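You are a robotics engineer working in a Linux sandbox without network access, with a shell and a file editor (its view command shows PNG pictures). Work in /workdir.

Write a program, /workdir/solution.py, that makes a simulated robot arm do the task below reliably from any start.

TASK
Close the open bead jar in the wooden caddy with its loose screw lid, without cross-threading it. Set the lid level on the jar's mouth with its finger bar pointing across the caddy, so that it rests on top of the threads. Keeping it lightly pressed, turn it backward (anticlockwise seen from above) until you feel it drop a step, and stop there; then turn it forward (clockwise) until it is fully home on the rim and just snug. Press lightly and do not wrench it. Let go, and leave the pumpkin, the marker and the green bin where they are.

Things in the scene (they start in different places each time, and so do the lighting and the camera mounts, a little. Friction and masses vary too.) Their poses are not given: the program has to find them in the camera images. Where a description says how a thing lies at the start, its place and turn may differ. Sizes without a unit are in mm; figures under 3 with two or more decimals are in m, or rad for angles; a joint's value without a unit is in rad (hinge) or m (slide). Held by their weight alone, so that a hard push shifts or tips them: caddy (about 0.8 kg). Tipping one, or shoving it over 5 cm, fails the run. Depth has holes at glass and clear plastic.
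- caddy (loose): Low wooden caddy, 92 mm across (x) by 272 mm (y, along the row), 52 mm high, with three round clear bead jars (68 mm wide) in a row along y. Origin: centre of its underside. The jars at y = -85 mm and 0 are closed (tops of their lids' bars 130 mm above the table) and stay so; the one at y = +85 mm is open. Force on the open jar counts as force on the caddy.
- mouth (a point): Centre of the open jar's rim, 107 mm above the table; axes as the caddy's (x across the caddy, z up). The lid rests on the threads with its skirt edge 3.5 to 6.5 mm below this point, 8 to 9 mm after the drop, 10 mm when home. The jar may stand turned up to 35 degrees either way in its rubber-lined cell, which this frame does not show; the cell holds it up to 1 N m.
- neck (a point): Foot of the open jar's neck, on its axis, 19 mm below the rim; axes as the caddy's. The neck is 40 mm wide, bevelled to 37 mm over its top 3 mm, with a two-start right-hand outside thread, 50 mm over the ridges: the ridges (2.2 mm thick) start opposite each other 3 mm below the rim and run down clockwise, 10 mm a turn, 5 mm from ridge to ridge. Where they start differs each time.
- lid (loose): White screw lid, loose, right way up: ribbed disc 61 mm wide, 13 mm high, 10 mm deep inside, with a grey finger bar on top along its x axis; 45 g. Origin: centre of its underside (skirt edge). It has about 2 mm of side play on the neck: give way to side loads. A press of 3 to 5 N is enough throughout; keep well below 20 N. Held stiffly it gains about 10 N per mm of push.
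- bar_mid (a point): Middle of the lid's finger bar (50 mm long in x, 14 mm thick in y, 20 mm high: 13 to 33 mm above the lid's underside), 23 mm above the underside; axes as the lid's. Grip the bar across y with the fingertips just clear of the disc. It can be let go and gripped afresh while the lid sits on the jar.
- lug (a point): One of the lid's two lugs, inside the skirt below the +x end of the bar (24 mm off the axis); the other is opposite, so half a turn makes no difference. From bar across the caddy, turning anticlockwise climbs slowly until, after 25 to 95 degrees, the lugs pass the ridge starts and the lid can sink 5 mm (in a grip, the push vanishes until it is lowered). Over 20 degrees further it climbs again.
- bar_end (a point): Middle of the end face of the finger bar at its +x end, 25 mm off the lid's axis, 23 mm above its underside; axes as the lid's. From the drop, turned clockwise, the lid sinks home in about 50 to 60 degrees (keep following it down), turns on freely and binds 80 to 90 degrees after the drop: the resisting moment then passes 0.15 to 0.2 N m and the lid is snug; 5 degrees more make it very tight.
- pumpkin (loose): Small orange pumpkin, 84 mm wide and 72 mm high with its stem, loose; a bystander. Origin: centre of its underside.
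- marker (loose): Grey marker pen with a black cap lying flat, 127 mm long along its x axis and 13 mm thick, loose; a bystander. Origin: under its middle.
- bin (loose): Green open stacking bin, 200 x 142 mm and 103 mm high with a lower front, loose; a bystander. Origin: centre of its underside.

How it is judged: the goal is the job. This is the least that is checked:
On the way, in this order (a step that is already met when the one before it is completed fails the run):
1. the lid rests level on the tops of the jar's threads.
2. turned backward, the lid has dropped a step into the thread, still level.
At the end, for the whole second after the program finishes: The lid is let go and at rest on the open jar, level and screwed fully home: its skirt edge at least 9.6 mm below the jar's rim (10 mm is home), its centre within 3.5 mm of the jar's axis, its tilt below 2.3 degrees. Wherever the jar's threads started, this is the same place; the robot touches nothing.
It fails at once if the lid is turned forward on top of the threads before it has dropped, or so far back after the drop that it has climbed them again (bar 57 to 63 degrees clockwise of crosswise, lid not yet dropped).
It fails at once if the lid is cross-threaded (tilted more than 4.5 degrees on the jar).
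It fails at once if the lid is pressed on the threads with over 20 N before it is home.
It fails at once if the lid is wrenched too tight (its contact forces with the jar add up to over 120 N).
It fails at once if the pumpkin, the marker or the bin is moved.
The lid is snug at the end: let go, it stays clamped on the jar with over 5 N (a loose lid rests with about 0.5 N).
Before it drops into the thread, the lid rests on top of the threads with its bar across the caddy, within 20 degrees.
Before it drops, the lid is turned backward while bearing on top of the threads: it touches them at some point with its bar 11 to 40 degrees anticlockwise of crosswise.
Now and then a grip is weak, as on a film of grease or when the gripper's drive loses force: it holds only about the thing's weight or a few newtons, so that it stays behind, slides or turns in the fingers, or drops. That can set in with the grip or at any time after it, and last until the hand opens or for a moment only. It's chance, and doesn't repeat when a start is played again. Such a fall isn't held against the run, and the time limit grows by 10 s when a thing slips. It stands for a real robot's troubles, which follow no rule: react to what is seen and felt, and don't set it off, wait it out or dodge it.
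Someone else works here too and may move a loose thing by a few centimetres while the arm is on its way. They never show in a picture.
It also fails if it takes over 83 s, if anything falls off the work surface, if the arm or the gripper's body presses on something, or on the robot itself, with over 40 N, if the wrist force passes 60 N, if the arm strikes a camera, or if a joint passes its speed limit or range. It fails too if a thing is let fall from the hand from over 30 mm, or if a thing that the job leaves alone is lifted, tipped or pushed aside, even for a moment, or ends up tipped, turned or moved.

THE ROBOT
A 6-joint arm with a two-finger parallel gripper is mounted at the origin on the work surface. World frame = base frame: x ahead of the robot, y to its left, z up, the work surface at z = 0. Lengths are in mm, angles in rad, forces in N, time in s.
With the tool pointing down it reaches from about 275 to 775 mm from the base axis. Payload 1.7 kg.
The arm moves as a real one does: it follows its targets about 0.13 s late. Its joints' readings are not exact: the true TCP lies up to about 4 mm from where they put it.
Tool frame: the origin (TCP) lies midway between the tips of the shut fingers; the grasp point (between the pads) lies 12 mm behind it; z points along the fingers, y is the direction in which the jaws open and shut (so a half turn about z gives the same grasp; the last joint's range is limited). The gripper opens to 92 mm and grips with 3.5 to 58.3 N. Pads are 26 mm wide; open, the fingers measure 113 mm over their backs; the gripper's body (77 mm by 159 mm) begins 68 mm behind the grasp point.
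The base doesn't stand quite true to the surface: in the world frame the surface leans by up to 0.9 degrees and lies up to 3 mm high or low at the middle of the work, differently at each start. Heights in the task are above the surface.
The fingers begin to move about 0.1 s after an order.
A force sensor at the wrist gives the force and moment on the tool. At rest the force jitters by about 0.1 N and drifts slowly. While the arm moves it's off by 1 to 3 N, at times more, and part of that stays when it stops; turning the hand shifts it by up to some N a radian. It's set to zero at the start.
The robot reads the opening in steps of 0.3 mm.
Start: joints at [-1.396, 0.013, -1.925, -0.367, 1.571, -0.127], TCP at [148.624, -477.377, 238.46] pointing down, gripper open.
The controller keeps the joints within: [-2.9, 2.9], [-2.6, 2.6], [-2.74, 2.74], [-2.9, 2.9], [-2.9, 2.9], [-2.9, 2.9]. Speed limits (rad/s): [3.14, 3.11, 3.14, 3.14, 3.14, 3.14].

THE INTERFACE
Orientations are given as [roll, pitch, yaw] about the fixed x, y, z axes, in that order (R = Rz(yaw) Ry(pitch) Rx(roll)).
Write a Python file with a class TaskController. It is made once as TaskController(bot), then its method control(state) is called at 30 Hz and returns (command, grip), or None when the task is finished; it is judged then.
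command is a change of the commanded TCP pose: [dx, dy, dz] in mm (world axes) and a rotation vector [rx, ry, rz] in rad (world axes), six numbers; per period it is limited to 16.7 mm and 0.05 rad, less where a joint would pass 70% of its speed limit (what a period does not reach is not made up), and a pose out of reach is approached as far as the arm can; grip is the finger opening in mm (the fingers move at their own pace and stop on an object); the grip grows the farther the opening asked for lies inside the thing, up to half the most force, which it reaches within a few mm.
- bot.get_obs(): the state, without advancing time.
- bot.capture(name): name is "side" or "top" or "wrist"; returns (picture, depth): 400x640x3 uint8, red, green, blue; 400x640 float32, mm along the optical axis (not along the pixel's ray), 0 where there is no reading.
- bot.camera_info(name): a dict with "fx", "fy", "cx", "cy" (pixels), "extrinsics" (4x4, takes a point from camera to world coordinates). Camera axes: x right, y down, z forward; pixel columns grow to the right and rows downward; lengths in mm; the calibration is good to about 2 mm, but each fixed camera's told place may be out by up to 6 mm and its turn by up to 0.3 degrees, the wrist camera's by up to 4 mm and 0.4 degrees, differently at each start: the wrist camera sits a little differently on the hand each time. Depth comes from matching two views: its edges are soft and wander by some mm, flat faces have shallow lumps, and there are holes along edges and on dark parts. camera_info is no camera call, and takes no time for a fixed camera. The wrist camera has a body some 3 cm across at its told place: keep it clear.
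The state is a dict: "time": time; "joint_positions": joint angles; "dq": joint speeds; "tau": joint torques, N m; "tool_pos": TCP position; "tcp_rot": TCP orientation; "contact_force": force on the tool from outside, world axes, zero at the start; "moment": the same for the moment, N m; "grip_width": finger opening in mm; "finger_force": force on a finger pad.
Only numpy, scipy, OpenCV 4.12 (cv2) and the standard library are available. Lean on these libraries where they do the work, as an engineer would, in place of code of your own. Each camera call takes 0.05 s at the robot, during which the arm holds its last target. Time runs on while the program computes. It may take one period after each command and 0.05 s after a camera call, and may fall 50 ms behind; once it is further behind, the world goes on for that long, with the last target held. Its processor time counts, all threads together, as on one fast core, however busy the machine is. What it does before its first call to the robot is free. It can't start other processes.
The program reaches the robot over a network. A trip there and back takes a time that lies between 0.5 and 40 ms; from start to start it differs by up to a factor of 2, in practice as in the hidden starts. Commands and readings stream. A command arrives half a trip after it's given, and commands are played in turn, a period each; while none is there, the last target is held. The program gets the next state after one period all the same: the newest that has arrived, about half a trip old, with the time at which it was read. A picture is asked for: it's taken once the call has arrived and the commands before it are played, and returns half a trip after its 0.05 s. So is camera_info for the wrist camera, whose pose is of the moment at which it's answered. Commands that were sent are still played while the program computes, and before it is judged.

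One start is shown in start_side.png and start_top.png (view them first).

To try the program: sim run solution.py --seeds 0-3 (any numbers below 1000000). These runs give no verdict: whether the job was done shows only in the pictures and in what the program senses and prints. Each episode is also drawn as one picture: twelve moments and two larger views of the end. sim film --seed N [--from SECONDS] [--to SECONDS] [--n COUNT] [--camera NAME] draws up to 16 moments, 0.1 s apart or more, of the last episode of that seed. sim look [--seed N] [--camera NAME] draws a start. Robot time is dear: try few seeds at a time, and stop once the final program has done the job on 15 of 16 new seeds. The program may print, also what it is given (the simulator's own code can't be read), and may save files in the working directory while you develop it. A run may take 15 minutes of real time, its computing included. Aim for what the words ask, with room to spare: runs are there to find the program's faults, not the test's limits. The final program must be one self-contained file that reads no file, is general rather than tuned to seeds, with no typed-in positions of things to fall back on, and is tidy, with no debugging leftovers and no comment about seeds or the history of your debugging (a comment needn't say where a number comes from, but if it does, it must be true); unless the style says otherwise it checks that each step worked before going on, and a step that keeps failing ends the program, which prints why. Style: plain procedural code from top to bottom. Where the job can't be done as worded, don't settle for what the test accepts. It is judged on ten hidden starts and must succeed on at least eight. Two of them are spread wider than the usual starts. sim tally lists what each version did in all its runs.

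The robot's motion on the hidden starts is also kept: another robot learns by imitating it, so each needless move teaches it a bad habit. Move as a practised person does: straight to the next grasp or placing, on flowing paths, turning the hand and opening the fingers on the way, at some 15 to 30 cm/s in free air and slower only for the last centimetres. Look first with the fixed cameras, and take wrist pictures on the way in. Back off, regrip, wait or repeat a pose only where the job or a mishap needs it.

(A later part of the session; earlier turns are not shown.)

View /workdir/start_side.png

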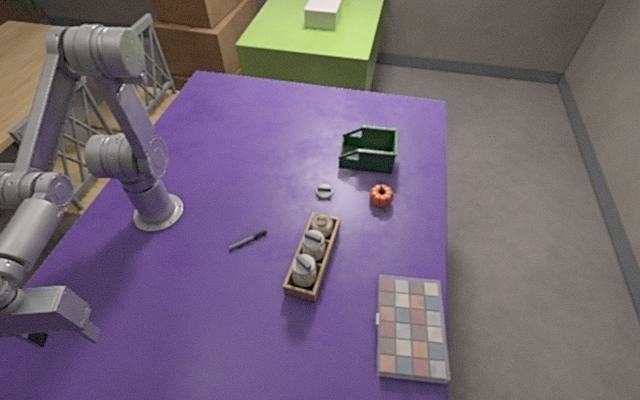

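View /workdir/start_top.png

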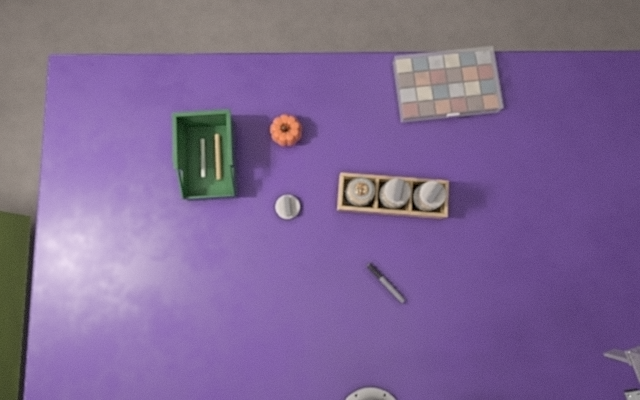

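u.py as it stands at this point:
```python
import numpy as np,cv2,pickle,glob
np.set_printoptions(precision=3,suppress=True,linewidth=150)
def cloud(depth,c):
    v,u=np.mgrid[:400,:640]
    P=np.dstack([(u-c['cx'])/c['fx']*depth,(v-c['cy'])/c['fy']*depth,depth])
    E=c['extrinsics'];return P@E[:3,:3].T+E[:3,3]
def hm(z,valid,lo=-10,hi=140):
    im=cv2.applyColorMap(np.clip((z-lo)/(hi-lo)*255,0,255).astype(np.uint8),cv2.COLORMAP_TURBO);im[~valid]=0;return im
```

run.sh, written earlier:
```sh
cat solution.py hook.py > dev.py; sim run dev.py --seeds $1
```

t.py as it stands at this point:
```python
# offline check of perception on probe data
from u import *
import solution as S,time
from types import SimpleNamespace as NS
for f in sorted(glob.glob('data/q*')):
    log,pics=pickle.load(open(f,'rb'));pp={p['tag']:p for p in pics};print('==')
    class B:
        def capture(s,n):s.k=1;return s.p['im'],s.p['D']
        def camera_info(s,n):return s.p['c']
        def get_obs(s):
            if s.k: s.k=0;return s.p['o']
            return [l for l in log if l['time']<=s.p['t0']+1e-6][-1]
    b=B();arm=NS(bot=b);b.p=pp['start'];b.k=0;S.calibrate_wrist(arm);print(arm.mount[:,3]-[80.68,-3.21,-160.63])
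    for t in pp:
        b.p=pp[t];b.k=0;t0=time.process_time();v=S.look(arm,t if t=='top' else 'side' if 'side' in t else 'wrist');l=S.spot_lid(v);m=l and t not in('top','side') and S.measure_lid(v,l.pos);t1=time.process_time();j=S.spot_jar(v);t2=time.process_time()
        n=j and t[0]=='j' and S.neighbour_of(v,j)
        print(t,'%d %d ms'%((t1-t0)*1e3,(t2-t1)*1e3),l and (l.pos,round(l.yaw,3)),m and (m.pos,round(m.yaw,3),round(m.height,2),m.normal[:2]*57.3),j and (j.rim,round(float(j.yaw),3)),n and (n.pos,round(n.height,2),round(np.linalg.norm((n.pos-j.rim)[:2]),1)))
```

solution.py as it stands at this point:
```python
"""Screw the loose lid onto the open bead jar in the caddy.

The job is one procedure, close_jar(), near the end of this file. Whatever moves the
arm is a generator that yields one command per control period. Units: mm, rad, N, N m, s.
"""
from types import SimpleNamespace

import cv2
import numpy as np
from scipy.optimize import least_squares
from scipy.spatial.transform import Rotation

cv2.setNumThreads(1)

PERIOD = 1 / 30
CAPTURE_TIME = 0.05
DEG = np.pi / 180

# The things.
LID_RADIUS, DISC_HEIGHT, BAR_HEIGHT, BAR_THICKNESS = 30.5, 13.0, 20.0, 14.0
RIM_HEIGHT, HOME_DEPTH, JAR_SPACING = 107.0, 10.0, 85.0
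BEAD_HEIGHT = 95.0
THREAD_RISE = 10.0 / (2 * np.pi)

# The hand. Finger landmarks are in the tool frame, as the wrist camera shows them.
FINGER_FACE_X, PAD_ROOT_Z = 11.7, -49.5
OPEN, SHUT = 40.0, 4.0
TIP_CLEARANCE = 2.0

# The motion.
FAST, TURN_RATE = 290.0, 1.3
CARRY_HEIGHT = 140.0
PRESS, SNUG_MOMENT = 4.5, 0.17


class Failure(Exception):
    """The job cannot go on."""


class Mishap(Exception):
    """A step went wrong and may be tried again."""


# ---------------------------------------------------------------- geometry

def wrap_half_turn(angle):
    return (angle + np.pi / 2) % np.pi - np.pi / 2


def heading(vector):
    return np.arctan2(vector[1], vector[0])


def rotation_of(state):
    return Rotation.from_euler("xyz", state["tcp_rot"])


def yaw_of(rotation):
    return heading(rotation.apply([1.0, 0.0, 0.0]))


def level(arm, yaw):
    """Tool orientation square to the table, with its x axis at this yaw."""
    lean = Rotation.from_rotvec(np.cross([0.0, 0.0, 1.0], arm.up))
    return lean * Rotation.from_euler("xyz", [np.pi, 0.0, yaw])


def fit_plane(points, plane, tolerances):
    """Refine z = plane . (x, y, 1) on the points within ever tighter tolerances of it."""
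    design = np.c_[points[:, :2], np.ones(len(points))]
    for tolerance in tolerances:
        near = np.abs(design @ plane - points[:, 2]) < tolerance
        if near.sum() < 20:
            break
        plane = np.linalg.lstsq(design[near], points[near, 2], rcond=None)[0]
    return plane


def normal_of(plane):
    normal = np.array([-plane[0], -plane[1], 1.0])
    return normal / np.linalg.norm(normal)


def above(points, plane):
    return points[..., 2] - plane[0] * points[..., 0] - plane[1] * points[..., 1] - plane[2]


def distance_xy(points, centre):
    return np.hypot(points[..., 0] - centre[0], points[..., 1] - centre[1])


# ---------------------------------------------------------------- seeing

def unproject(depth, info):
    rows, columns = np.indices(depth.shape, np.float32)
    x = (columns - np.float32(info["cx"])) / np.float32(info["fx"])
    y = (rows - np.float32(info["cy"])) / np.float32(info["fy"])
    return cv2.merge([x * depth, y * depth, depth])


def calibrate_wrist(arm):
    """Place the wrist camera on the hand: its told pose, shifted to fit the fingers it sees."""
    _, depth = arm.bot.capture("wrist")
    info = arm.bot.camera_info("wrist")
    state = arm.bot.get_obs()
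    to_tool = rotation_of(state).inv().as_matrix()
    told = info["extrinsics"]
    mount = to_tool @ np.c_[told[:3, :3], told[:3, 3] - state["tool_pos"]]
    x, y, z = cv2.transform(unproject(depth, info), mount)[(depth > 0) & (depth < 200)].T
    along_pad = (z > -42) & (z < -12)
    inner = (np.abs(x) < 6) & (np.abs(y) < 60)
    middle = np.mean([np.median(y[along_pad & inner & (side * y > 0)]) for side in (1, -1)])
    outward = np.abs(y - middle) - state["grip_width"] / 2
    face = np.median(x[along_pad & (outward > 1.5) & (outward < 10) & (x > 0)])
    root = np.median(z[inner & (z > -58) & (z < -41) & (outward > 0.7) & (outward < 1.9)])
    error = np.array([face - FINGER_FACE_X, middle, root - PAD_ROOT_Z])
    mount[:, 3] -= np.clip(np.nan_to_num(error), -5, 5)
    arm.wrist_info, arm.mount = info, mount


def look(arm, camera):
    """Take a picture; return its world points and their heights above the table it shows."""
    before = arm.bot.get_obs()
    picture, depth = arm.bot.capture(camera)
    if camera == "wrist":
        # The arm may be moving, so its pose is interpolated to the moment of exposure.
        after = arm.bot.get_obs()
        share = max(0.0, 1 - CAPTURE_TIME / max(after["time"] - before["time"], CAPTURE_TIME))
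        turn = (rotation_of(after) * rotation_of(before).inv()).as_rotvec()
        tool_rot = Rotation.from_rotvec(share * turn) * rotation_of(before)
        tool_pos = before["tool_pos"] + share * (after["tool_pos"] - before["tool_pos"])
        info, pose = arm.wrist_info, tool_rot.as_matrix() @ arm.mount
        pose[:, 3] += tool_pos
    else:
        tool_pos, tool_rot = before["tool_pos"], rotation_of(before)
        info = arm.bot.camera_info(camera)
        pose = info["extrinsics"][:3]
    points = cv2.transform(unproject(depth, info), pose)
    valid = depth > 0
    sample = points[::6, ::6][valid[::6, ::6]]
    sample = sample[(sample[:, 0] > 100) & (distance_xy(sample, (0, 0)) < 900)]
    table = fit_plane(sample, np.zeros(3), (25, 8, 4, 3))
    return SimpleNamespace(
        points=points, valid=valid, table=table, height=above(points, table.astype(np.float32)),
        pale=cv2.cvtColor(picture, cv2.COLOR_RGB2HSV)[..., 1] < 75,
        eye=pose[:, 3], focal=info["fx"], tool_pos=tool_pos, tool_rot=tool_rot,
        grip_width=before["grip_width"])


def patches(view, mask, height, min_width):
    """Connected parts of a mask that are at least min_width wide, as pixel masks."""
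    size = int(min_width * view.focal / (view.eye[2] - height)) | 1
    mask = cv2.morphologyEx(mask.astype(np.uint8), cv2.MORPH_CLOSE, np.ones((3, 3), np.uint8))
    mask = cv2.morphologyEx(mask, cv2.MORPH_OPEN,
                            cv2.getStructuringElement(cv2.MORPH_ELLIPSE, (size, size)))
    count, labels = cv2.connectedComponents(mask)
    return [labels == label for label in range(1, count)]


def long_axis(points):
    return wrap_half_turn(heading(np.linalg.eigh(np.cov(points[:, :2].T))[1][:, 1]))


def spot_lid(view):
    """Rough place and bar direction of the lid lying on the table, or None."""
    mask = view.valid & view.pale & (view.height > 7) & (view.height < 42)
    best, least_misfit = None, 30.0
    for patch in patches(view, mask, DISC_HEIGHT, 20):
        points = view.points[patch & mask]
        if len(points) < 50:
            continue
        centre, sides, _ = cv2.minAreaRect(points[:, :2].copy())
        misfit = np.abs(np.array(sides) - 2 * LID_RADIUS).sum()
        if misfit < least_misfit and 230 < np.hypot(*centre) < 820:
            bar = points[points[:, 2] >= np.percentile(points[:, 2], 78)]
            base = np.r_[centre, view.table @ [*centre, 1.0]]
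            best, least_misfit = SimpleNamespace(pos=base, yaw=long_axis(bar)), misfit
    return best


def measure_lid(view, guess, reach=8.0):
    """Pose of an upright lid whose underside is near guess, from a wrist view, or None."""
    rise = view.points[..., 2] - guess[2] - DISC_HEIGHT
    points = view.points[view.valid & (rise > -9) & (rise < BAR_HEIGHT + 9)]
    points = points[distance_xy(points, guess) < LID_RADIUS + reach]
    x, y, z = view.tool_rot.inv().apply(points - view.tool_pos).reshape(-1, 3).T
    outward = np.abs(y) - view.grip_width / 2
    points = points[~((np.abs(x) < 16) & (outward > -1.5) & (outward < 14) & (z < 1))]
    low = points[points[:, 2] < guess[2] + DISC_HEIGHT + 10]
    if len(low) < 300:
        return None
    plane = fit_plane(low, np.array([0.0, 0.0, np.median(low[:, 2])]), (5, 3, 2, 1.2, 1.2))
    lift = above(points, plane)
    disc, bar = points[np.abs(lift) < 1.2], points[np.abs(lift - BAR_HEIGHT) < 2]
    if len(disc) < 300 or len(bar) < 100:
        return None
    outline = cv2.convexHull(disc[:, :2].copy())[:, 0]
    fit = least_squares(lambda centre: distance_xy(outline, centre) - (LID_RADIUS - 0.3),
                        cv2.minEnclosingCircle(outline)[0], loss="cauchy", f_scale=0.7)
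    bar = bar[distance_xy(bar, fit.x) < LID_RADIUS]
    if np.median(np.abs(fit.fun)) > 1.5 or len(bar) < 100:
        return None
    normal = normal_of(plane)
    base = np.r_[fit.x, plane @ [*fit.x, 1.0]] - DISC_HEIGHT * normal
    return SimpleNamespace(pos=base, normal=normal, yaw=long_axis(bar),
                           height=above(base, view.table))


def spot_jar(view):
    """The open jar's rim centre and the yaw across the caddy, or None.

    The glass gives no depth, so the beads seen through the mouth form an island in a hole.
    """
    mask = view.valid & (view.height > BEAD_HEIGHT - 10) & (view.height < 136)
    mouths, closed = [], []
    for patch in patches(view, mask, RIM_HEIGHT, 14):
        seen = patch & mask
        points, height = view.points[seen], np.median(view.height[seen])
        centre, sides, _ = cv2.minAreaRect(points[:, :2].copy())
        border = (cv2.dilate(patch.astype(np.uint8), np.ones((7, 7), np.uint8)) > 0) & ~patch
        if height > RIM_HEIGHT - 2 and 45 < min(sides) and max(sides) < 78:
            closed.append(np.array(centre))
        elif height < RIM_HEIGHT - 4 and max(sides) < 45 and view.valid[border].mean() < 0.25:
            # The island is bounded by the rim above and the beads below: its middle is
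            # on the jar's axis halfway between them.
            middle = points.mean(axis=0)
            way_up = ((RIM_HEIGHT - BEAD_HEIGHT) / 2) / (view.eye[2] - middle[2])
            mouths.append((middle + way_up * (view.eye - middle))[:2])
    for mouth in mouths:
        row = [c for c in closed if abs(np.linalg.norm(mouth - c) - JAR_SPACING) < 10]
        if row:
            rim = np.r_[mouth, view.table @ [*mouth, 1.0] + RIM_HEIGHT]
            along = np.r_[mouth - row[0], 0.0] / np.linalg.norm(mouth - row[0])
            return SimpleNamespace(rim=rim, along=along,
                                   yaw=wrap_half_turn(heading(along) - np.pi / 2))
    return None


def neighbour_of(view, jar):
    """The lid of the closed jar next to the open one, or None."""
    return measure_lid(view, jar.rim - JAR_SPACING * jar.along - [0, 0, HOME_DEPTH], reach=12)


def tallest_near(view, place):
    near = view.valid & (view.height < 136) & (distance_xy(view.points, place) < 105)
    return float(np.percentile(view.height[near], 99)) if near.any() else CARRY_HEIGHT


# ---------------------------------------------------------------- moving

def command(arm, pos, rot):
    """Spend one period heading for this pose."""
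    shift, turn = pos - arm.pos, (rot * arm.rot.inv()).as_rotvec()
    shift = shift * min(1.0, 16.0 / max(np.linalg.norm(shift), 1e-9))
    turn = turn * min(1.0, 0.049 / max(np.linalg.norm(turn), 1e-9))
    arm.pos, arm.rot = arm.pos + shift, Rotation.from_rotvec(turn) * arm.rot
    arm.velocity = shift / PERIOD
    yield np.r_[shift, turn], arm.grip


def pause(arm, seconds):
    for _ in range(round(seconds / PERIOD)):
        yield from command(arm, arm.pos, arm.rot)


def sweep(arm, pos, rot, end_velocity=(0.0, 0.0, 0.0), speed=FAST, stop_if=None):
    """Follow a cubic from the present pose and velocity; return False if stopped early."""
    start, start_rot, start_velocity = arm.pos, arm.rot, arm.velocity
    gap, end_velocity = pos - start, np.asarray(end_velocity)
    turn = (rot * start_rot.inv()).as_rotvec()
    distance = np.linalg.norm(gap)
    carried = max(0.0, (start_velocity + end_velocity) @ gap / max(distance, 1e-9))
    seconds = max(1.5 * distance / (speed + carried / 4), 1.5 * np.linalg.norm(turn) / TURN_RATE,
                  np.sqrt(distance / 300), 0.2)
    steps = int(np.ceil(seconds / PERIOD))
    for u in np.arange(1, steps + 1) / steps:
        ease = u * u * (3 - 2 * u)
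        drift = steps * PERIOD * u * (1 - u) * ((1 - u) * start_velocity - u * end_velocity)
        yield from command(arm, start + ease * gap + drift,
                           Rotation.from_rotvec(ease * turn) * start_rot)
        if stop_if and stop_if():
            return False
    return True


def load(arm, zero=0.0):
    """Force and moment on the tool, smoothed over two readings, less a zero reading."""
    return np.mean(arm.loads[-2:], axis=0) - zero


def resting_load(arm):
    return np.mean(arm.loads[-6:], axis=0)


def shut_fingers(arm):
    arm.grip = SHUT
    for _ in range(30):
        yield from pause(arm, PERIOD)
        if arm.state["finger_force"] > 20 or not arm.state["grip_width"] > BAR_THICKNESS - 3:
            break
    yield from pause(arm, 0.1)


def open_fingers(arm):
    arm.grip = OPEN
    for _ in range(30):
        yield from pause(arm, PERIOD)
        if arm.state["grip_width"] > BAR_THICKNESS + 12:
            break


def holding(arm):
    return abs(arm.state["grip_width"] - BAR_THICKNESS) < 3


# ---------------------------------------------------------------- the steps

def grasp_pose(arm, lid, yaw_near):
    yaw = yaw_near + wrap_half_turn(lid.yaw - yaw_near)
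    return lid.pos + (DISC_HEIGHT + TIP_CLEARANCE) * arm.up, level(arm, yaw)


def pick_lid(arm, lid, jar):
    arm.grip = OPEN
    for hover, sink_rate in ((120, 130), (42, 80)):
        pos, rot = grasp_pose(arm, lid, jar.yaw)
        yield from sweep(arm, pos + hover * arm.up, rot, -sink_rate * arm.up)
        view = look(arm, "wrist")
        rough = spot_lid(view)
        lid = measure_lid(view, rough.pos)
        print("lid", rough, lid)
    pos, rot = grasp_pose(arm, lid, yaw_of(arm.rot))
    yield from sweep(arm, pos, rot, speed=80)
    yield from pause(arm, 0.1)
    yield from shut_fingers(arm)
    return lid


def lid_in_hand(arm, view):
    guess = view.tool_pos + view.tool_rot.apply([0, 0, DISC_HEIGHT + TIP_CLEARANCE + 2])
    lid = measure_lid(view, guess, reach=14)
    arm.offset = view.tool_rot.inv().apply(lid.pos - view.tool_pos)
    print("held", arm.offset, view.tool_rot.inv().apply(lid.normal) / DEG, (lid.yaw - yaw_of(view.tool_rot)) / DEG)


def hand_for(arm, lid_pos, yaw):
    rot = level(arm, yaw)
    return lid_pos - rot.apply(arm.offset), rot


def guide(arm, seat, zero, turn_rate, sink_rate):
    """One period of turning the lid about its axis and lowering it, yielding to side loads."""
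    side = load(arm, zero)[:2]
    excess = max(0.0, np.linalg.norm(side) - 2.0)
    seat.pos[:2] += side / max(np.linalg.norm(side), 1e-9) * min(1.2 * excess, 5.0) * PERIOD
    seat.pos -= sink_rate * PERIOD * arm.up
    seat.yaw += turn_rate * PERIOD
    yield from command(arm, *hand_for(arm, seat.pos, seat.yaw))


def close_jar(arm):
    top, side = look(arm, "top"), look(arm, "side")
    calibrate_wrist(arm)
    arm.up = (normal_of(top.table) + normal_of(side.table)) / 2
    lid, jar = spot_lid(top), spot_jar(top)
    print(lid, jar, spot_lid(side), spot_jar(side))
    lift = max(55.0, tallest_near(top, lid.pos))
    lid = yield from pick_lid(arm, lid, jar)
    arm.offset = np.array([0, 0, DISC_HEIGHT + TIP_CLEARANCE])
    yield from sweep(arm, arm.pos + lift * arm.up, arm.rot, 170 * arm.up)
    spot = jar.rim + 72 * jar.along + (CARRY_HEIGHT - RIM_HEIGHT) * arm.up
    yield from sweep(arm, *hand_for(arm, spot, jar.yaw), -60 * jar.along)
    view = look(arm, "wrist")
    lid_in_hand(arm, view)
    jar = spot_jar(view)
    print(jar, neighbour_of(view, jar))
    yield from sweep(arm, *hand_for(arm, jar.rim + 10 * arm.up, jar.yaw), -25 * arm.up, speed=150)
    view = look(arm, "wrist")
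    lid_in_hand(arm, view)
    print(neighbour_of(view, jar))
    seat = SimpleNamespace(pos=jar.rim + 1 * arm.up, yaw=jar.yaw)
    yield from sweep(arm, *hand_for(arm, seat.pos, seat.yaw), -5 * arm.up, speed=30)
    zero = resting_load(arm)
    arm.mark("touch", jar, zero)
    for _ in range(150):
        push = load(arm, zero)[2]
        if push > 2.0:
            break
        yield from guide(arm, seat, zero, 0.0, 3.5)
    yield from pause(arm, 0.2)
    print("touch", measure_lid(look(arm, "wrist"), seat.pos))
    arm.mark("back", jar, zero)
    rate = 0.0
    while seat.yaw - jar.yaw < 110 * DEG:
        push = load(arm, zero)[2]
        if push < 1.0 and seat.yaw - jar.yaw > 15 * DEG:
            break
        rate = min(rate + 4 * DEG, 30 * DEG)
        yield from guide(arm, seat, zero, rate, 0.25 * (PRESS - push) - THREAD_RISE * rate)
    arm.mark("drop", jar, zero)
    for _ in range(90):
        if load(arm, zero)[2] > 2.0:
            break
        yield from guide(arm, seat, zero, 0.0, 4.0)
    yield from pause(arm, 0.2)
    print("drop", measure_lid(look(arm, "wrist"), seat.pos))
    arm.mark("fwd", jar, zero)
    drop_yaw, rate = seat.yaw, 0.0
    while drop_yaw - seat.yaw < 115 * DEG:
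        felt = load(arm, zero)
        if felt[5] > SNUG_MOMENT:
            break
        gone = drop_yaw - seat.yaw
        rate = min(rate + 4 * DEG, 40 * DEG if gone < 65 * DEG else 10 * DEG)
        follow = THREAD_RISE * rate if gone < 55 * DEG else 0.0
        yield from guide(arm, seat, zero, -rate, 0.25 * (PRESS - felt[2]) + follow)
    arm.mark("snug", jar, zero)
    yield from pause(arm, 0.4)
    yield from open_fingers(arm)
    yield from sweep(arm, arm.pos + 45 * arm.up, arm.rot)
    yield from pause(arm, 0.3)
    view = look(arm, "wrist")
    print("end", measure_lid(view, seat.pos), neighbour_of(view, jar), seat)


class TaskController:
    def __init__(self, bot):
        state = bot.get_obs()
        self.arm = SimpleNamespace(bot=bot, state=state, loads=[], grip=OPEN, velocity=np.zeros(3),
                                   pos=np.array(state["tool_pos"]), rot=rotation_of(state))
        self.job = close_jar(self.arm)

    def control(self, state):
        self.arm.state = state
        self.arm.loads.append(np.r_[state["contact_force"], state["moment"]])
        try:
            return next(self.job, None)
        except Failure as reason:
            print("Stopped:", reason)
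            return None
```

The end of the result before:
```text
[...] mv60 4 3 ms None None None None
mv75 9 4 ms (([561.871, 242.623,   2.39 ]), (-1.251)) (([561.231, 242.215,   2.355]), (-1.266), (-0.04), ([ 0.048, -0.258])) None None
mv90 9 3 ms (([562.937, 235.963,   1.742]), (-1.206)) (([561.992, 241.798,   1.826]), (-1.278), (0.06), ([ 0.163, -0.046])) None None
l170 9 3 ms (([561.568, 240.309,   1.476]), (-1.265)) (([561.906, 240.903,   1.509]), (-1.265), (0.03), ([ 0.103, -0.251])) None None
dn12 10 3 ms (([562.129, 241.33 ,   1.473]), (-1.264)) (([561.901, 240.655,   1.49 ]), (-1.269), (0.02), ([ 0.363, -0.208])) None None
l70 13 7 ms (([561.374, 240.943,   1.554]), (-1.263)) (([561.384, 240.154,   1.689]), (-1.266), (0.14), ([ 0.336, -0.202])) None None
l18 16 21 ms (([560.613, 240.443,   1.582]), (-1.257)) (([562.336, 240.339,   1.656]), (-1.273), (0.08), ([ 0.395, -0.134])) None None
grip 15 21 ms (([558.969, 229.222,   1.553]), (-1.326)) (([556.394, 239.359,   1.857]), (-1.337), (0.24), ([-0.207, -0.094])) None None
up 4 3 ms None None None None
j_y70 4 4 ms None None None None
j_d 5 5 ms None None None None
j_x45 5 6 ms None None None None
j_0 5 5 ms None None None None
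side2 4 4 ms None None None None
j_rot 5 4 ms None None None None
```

```bash
cd /workdir; sed 's/^        if height > RIM_HEIGHT - 2 and 45/        print("   ",height,sides,view.valid[border].mean())\n&/' solution.py > s2.py; sed 's/import solution as S/import s2 as S/' t.py > t2.py; python3 t2.py | grep -B4 -E '^(j_y70|top|j_d)' | cut -c1-110
```

```text
    95.78356 (35.618629455566406, 17.27081298828125) 0.9277777777777778
    94.89882 (27.82328224182129, 30.602455139160156) 0.08333333333333333
    109.9876 (60.63322067260742, 66.38566589355469) 0.5689655172413793
    110.84329 (63.372108459472656, 63.5333366394043) 0.5027777777777778
top 7 4 ms (array([543.585, 322.635,   8.152]), np.float64(0.159)) False (array([643.213, -54.346, 111.392]), 
--
    109.648186 (51.281333923339844, 75.61570739746094) 0.3333333333333333
    110.61739 (61.44405746459961, 75.73388671875) 0.31086142322097376
    94.843544 (29.215356826782227, 30.21586799621582) 0.39814814814814814
    89.96305 (19.07213020324707, 57.6673583984375) 0.875
j_y70 7 5 ms None None None None
    110.312775 (64.20632934570312, 70.96619415283203) 0.38926174496644295
    110.55394 (62.3572998046875, 71.87983703613281) 0.3292576419213974
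    94.82249 (31.48295021057129, 30.302492141723633) 0.48412698412698413
j_d 5 5 ms None None None None
--
    96.12287 (97.96227264404297, 177.84744262695312) 0.8154681139755766
    93.20763 (32.16517639160156, 27.652048110961914) 0.12365591397849462
    111.38287 (60.8177604675293, 69.81815338134766) 0.4406779661016949
    111.35074 (57.8496208190918, 69.8687744140625) 0.4689265536723164
top 5 2 ms (array([544.524, 197.112,   3.091]), np.float64(0.101)) False (array([ 465.252, -156.161,  105.767]
--
up 6 2 ms None None None None
    109.64656 (51.07443618774414, 76.74497985839844) 0.2802653399668325
    110.636795 (76.62625885009766, 61.76122283935547) 0.3004694835680751
    94.80659 (30.332937240600586, 29.409744262695312) 0.37089201877934275
j_y70 7 5 ms None None None None
    110.28934 (72.12882995605469, 67.70020294189453) 0.4099660249150623
    110.52842 (70.15441131591797, 65.70259857177734) 0.3641160949868074
    94.63788 (31.199138641357422, 19.395448684692383) 0.6642512077294686
j_d 6 5 ms None None None None
--
    96.41643 (90.93002319335938, 15.510120391845703) 0.8695652173913043
    111.59913 (61.80344772338867, 61.08308029174805) 0.564327485380117
    111.88923 (59.756553649902344, 61.50003433227539) 0.6491228070175439
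    94.77287 (29.319887161254883, 29.767316818237305) 0.020833333333333332
top 4 3 ms (array([555.609, 246.948,  -4.85 ]), np.float64(-1.304)) False (array([437.338, 114.036, 103.242]),
--
up 5 3 ms None None None None
    108.59792 (74.59046936035156, 30.631803512573242) 0.21308016877637131
    110.99997 (80.44522094726562, 62.101985931396484) 0.335676625659051
    95.10283 (28.972557067871094, 30.723825454711914) 0.47368421052631576
j_y70 4 4 ms None None None None
    110.255905 (74.7229995727539, 54.157989501953125) 0.2994579945799458
    110.90964 (68.42049407958984, 63.01978302001953) 0.3157894736842105
    95.07121 (31.497238159179688, 30.434314727783203) 0.4962121212121212
j_d 5 5 ms None None None None
```

```bash
cd /workdir; cat > t3.py <<'E'
from u import *
R=[]
for f in sorted(glob.glob('data/q*')):
    log,pics=pickle.load(open(f,'rb'));pp={p['tag']:p for p in pics};r=[]
    for t,(x,y) in (('j_y70',(412,215)),('j_d',(365,185))):
        p=pp[t];P=cloud(p['D'],p['c']);z0=np.median(P[:100,250:350,2]);s=np.s_[y-55:y+55,x-55:x+55]
        r+=[p['im'][s][...,::-1],hm(P[...,2]-z0,p['D']>0,50,110)[s]]
    R.append(np.hstack(r))
cv2.imwrite('m.png',cv2.resize(np.vstack(R),None,fx=4,fy=4,interpolation=cv2.INTER_NEAREST))
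E
python3 t3.py
```

View /workdir/m.png

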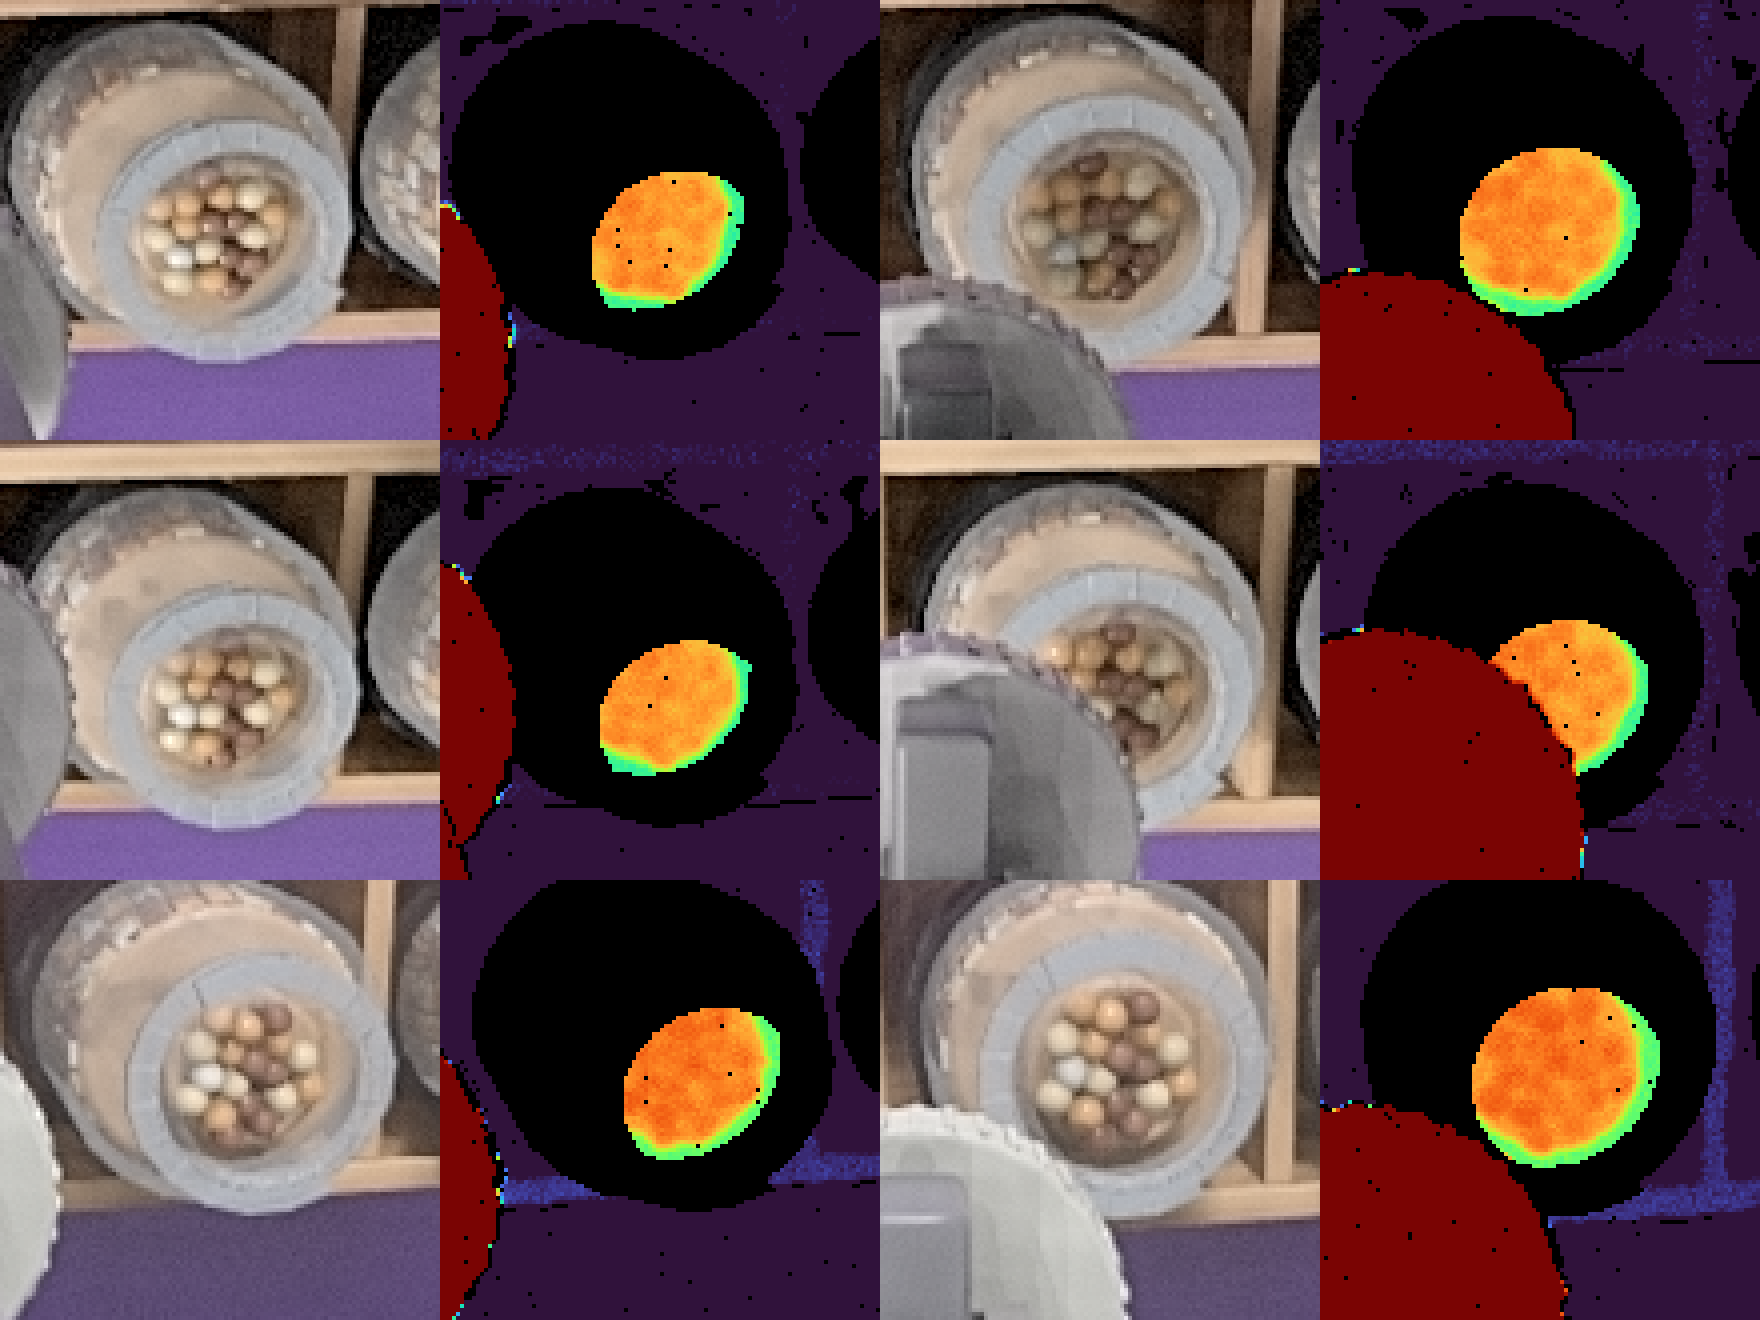

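```bash
cd /workdir; python3 - <<'E'
s=open('solution.py').read()
s=s.replace('''RIM_HEIGHT, HOME_DEPTH, JAR_SPACING = 107.0, 10.0, 85.0
BEAD_HEIGHT = 95.0
''','''RIM_HEIGHT, NECK_LENGTH, HOME_DEPTH, JAR_SPACING = 107.0, 19.0, 10.0, 85.0
''')
s=s.replace("(view.height > BEAD_HEIGHT - 10) & (view.height < 136)\n    mouths","(view.height > 70) & (view.height < 136)\n    mouths")
a=s.index("        points, height = view.points[seen]");b=s.index("    for mouth in mouths")
s=s[:a]+'''        points, heights = view.points[seen], view.height[seen]
        border = (cv2.dilate(patch.astype(np.uint8), np.ones((5, 5), np.uint8)) > 0) & ~patch
        if np.median(heights) > RIM_HEIGHT - 2:
            centre, radius = cv2.minEnclosingCircle(points[heights > RIM_HEIGHT - 2, :2].copy())
            if abs(radius - LID_RADIUS) < 7:
                closed.append(np.array(centre))
        elif view.valid[border].mean() < 0.15 and np.ptp(points[:, :2], axis=0).max() < 50:
            # The rim bounds the island on one side and the neck's foot on the other,
            # so its middle is on the jar's axis halfway down the neck.
            way_up = (RIM_HEIGHT - NECK_LENGTH / 2 - heights) / (view.eye[2] - points[:, 2])
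            mouths.append((points + way_up[:, None] * (view.eye - points))[:, :2].mean(axis=0))
'''+s[b:]
open('solution.py','w').write(s)
E
python3 t.py | sed 's/np.float64//g;s/array//g' | cut -c1-260 | grep -E '^(j_|top|side|==|l170|up)'
```

```text
==
top 7 3 ms (([543.585, 322.635,   8.152]), (0.159)) False (([645.204, -54.543, 111.389]), -0.437) False
side 8 5 ms (([538.643, 326.363,   5.017]), (0.152)) False (([637.543, -51.006, 107.19 ]), -0.375) False
l170 11 2 ms (([542.625, 324.107,   6.95 ]), (0.207)) (([541.737, 323.98 ,   6.821]), (0.215), (-0.12), ([-0.25 , -1.015])) None None
up 6 2 ms None None None None
j_y70 5 6 ms None None (([640.58 , -54.408, 109.941]), -0.383) (([ 611.045, -132.474,   98.297]), (96.8), (83.5))
j_d 6 6 ms None None (([640.364, -54.089, 110.401]), -0.376) (([ 610.529, -132.213,   98.815]), (96.83), (83.6))
j_x45 6 9 ms None None (([640.198, -53.525, 110.67 ]), -0.368) (([ 610.274, -132.456,   99.095]), (96.82), (84.4))
j_0 6 6 ms None None None None
side2 4 6 ms None None None None
j_rot 6 4 ms None None None None
==
top 5 2 ms (([544.524, 197.112,   3.091]), (0.101)) False (([ 464.579, -158.659,  105.736]), -0.343) False
side 3 5 ms (([541.905, 201.212,   2.748]), (0.148)) False (([ 463.617, -151.741,  104.721]), -0.311) False
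l170 10 2 ms (([555.906, 189.39 ,   2.765]), (0.084)) (([556.269, 189.734,   2.773]), (0.08), (0.0), ([-0.557, -0.806])) None None
up 5 2 ms None None None None
j_y70 6 5 ms None None (([ 458.059, -157.826,  105.649]), -0.313) (([ 433.176, -237.672,   94.704]), (96.84), (83.6))
j_d 5 6 ms None None None None
j_x45 6 8 ms None None None None
j_0 5 7 ms None None None None
side2 4 6 ms None None None None
j_rot 5 4 ms None None None None
==
top 3 2 ms (([555.609, 246.948,  -4.85 ]), (-1.304)) False (([437.456, 114.023, 103.24 ]), 0.37) False
side 4 4 ms (([562.061, 235.493,  -1.009]), (-1.355)) False None None
l170 8 3 ms (([561.568, 240.309,   1.476]), (-1.265)) (([561.906, 240.903,   1.509]), (-1.265), (0.03), ([ 0.103, -0.251])) None None
up 4 3 ms None None None None
j_y70 4 5 ms None None (([441.988, 105.01 , 109.506]), 0.332) (([473.188,  27.051,  99.05 ]), (97.12), (84.0))
j_d 4 6 ms None None (([441.592, 105.206, 109.746]), 0.368) (([472.82 ,  27.388,  99.349]), (97.13), (83.8))
j_x45 4 8 ms None None None None
j_0 4 8 ms None None None None
side2 4 5 ms None None None None
j_rot 5 4 ms None None None None
```

```bash
cd /workdir; cat > p.py <<'E'
from u import *
import sys
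from scipy.spatial.transform import Rotation as Rot
def yaw(s):
    v=Rot.from_euler('xyz',s['tcp_rot']).apply([1,0,0]);return np.arctan2(v[1],v[0])
def plot(f):
    L=pickle.load(open(f,'rb'));G=[s for s in L['log'] if s['jar'] is not None and s['zero'] is not None and s['off'] is not None]
    im=np.full((480,950,3),255,np.uint8)
    if not G:return im
    t0,t1=G[0]['time'],G[-1]['time'];X=lambda t:int((t-t0)/(t1-t0)*940)+5
    for y in range(0,480,40):cv2.line(im,(0,y),(950,y),(225,225,225))
    for t in range(int(t0)+1,int(t1)+1):cv2.line(im,(X(t),0),(X(t),480),(225,225,225));cv2.putText(im,str(t),(X(t),475),0,.4,(0,0,0))
    F=lambda s:np.r_[s['contact_force'],s['moment']]-s['zero']
    ser=[('Fz 2N',(0,0,255),lambda s:360-20*F(s)[2]),('Fx',(0,170,0),lambda s:360-20*F(s)[0]),('Fy',(200,200,0),lambda s:360-20*F(s)[1]),('Mz .05',(255,0,255),lambda s:360-800*F(s)[5]),
      ('depth 2mm(0@40)',(255,0,0),lambda s:40+20*(s['jar'][0][2]-s['tool_pos'][2]+s['off'][2])),('cmd',(255,170,170),lambda s:40+20*(s['jar'][0][2]-s['cmd'][2]+s['off'][2])),('yaw 20deg(0@240)',(0,0,0),lambda s:240-2*np.degrees(yaw(s)-s['jar'][1])),('ff 20',(0,140,255),lambda s:480-2*s['finger_force'])]
    for i,(n,c,fn) in enumerate(ser):
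        cv2.polylines(im,[np.array([(X(s['time']),int(fn(s))) for s in G])],False,c,1,cv2.LINE_AA);cv2.putText(im,n,(5+i*115,12),0,.4,c)
    cv2.putText(im,f,(5,28),0,.4,(0,0,0))
    return im
if __name__=='__main__':
    fs=sys.argv[1:]
    if len(fs)==1 and fs[0].isdigit():fs=sorted(glob.glob('data/r*'))[-int(fs[0]):]
    I=[plot(f) for f in fs]
    if len(I)%2:I.append(I[0]*0)
    cv2.imwrite('m.png',np.vstack([np.hstack(I[i:i+2]) for i in range(0,len(I),2)]))
E
bash run.sh 0-1 | sed 's/np.float64//g;s/array//g;s/namespace//g'; python3 p.py 2
```

View /workdir/m.png

```text
seed 0: ran (24.97 s)
  peaks (forces smoothed over 0.04 s; joint_speed as a share of its limit): {'wrist_N': 14.28, 'joint_speed': 0.27}
  printed:
    (pos=([543.59, 322.63,   8.15]), yaw=(0.15861073837895923)) (rim=([645.2 , -54.54, 111.39]), along=([0.42, 0.91, 0.  ]), yaw=(-0.43690264832009706)) (pos=([538.64, 326.36,   5.02]), yaw=(0.1520790265324865)) (rim=([637.54, -51.01, 107.19]), along=([0.37, 0.93, 0.  ]), yaw=(-0.37456145696324694))
    lid (pos=([541.25, 322.96,   6.96]), yaw=(0.1960767009681117)) (pos=([541.83, 323.79,   6.8 ]), normal=([ 0.  , -0.02,  1.  ]), yaw=(0.1944086383926642), height=(-0.1755505918996465))
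    lid (pos=([541.58, 322.5 ,   6.99]), yaw=(0.21583893585083258)) (pos=([542.18, 322.62,   6.66]), normal=([-0.  , -0.02,  1.  ]), yaw=(0.2272242982901269), height=(-0.3313457054667568))
    held [ 0.54  0.13 15.59] [ -0.12   0.42 -57.29] -0.04600208237730701
    (rim=([640.6 , -55.11, 109.76]), along=([0.4 , 0.92, 0.  ]), yaw=(-0.4073274163873861)) (pos=([ 611.23, -132.61,   98.26]), normal=([-0.  , -0.01,  1.  ]), yaw=(-0.527112395589473), height=(96.92058728862827))
    held [ 0.38 -0.12 15.58] [ -0.17   0.37 -57.29] 0.0973680197791571
    (pos=([ 610.3 , -133.29,   98.68]), normal=([-0.01, -0.01,  1.  ]), yaw=(-0.533491730269267), height=(96.77854620945915))
    touch (pos=([641.16, -55.41, 104.47]), normal=([-0.  , -0.01,  1.  ]), yaw=(-0.4098940834181999), height=(100.96254165384019))
    drop (pos=([641.21, -55.44, 102.09]), normal=([ 0.  , -0.01,  1.  ]), yaw=(1.2174606783869018), height=(98.59385990401971))
    end (pos=([641.38, -54.91, 100.5 ]), normal=([-0.  , -0.02,  1.  ]), yaw=(-0.33731408913938843), height=(96.83801052506229)) (pos=([ 610.39, -132.87,   99.1 ]), normal=([-0.  , -0.01,  1.  ]), yaw=(-0.5450513881717995), height=(96.81071246845406)) (pos=([640.65, -54.86, 100.12]), yaw=(-0.3479862218195766))
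    LOG data/r5055387808994.pkl
seed 1: ran (22.7 s, 0.06 s of it while the program computed)
  peaks (forces smoothed over 0.04 s; joint_speed as a share of its limit): {'wrist_N': 14.4, 'joint_speed': 0.41}
  printed:
    (pos=([555.61, 246.95,  -4.85]), yaw=(-1.3037151618785785)) (rim=([437.46, 114.02, 103.24]), along=([-0.36,  0.93,  0.  ]), yaw=(0.37042678586900757)) (pos=([562.06, 235.49,  -1.01]), yaw=(-1.3546349832581268)) None
    lid (pos=([561.78, 237.95,   0.62]), yaw=(-1.2732545360696603)) (pos=([562.1 , 238.38,   0.66]), normal=([ 0.01, -0.  ,  1.  ]), yaw=(-1.2841829037573942), height=(0.036050160947590726))
    lid (pos=([561.57, 237.94,   0.52]), yaw=(-1.2855453417735254)) (pos=([561.79, 238.58,   0.59]), normal=([ 0.01, -0.  ,  1.  ]), yaw=(-1.2790971981974004), height=(0.0704989870696533))
    held [ 0.4  -0.14 14.56] [  0.34  -0.19 -57.29] 0.42284055571526497
    (rim=([442.23, 104.36, 109.48]), along=([-0.34,  0.94,  0.  ]), yaw=(0.34777587354080586)) (pos=([473.18,  27.04,  99.16]), normal=([0.01, 0.01, 1.  ]), yaw=(0.1949360582304016), height=(97.26213501918477))
    held [ 0.24 -0.03 14.57] [  0.26  -0.08 -57.3 ] 0.11503665037461563
    (pos=([473.25,  26.41,  99.16]), normal=([ 0.01, -0.  ,  1.  ]), yaw=(0.22088020934047314), height=(97.12232125039586))
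    touch (pos=([442.93, 103.94, 104.99]), normal=([0.01, 0.  , 1.  ]), yaw=(0.34823172875245856), height=(102.22549376639316))
    drop (pos=([443.17, 104.54, 101.52]), normal=([ 0.01, -0.  ,  1.  ]), yaw=(1.3246522302758965), height=(98.7589252169682))
    end (pos=([442.8 , 104.18,  99.96]), normal=([ 0.01, -0.  ,  1.  ]), yaw=(-0.2212754113348625), height=(97.19810241522192)) (pos=([472.76,  27.8 ,  99.43]), normal=([ 0.01, -0.  ,  1.  ]), yaw=(0.21428038713889963), height=(97.15732662232558)) (pos=([442.08, 104.38,  99.69]), yaw=(-0.21538369843602884))
    LOG data/r5054833732718.pkl
seed 0 drawn, picture: /workdir/pics/film_7_0.png
seed 1 drawn, picture: /workdir/pics/film_7_1.png
2 run
```

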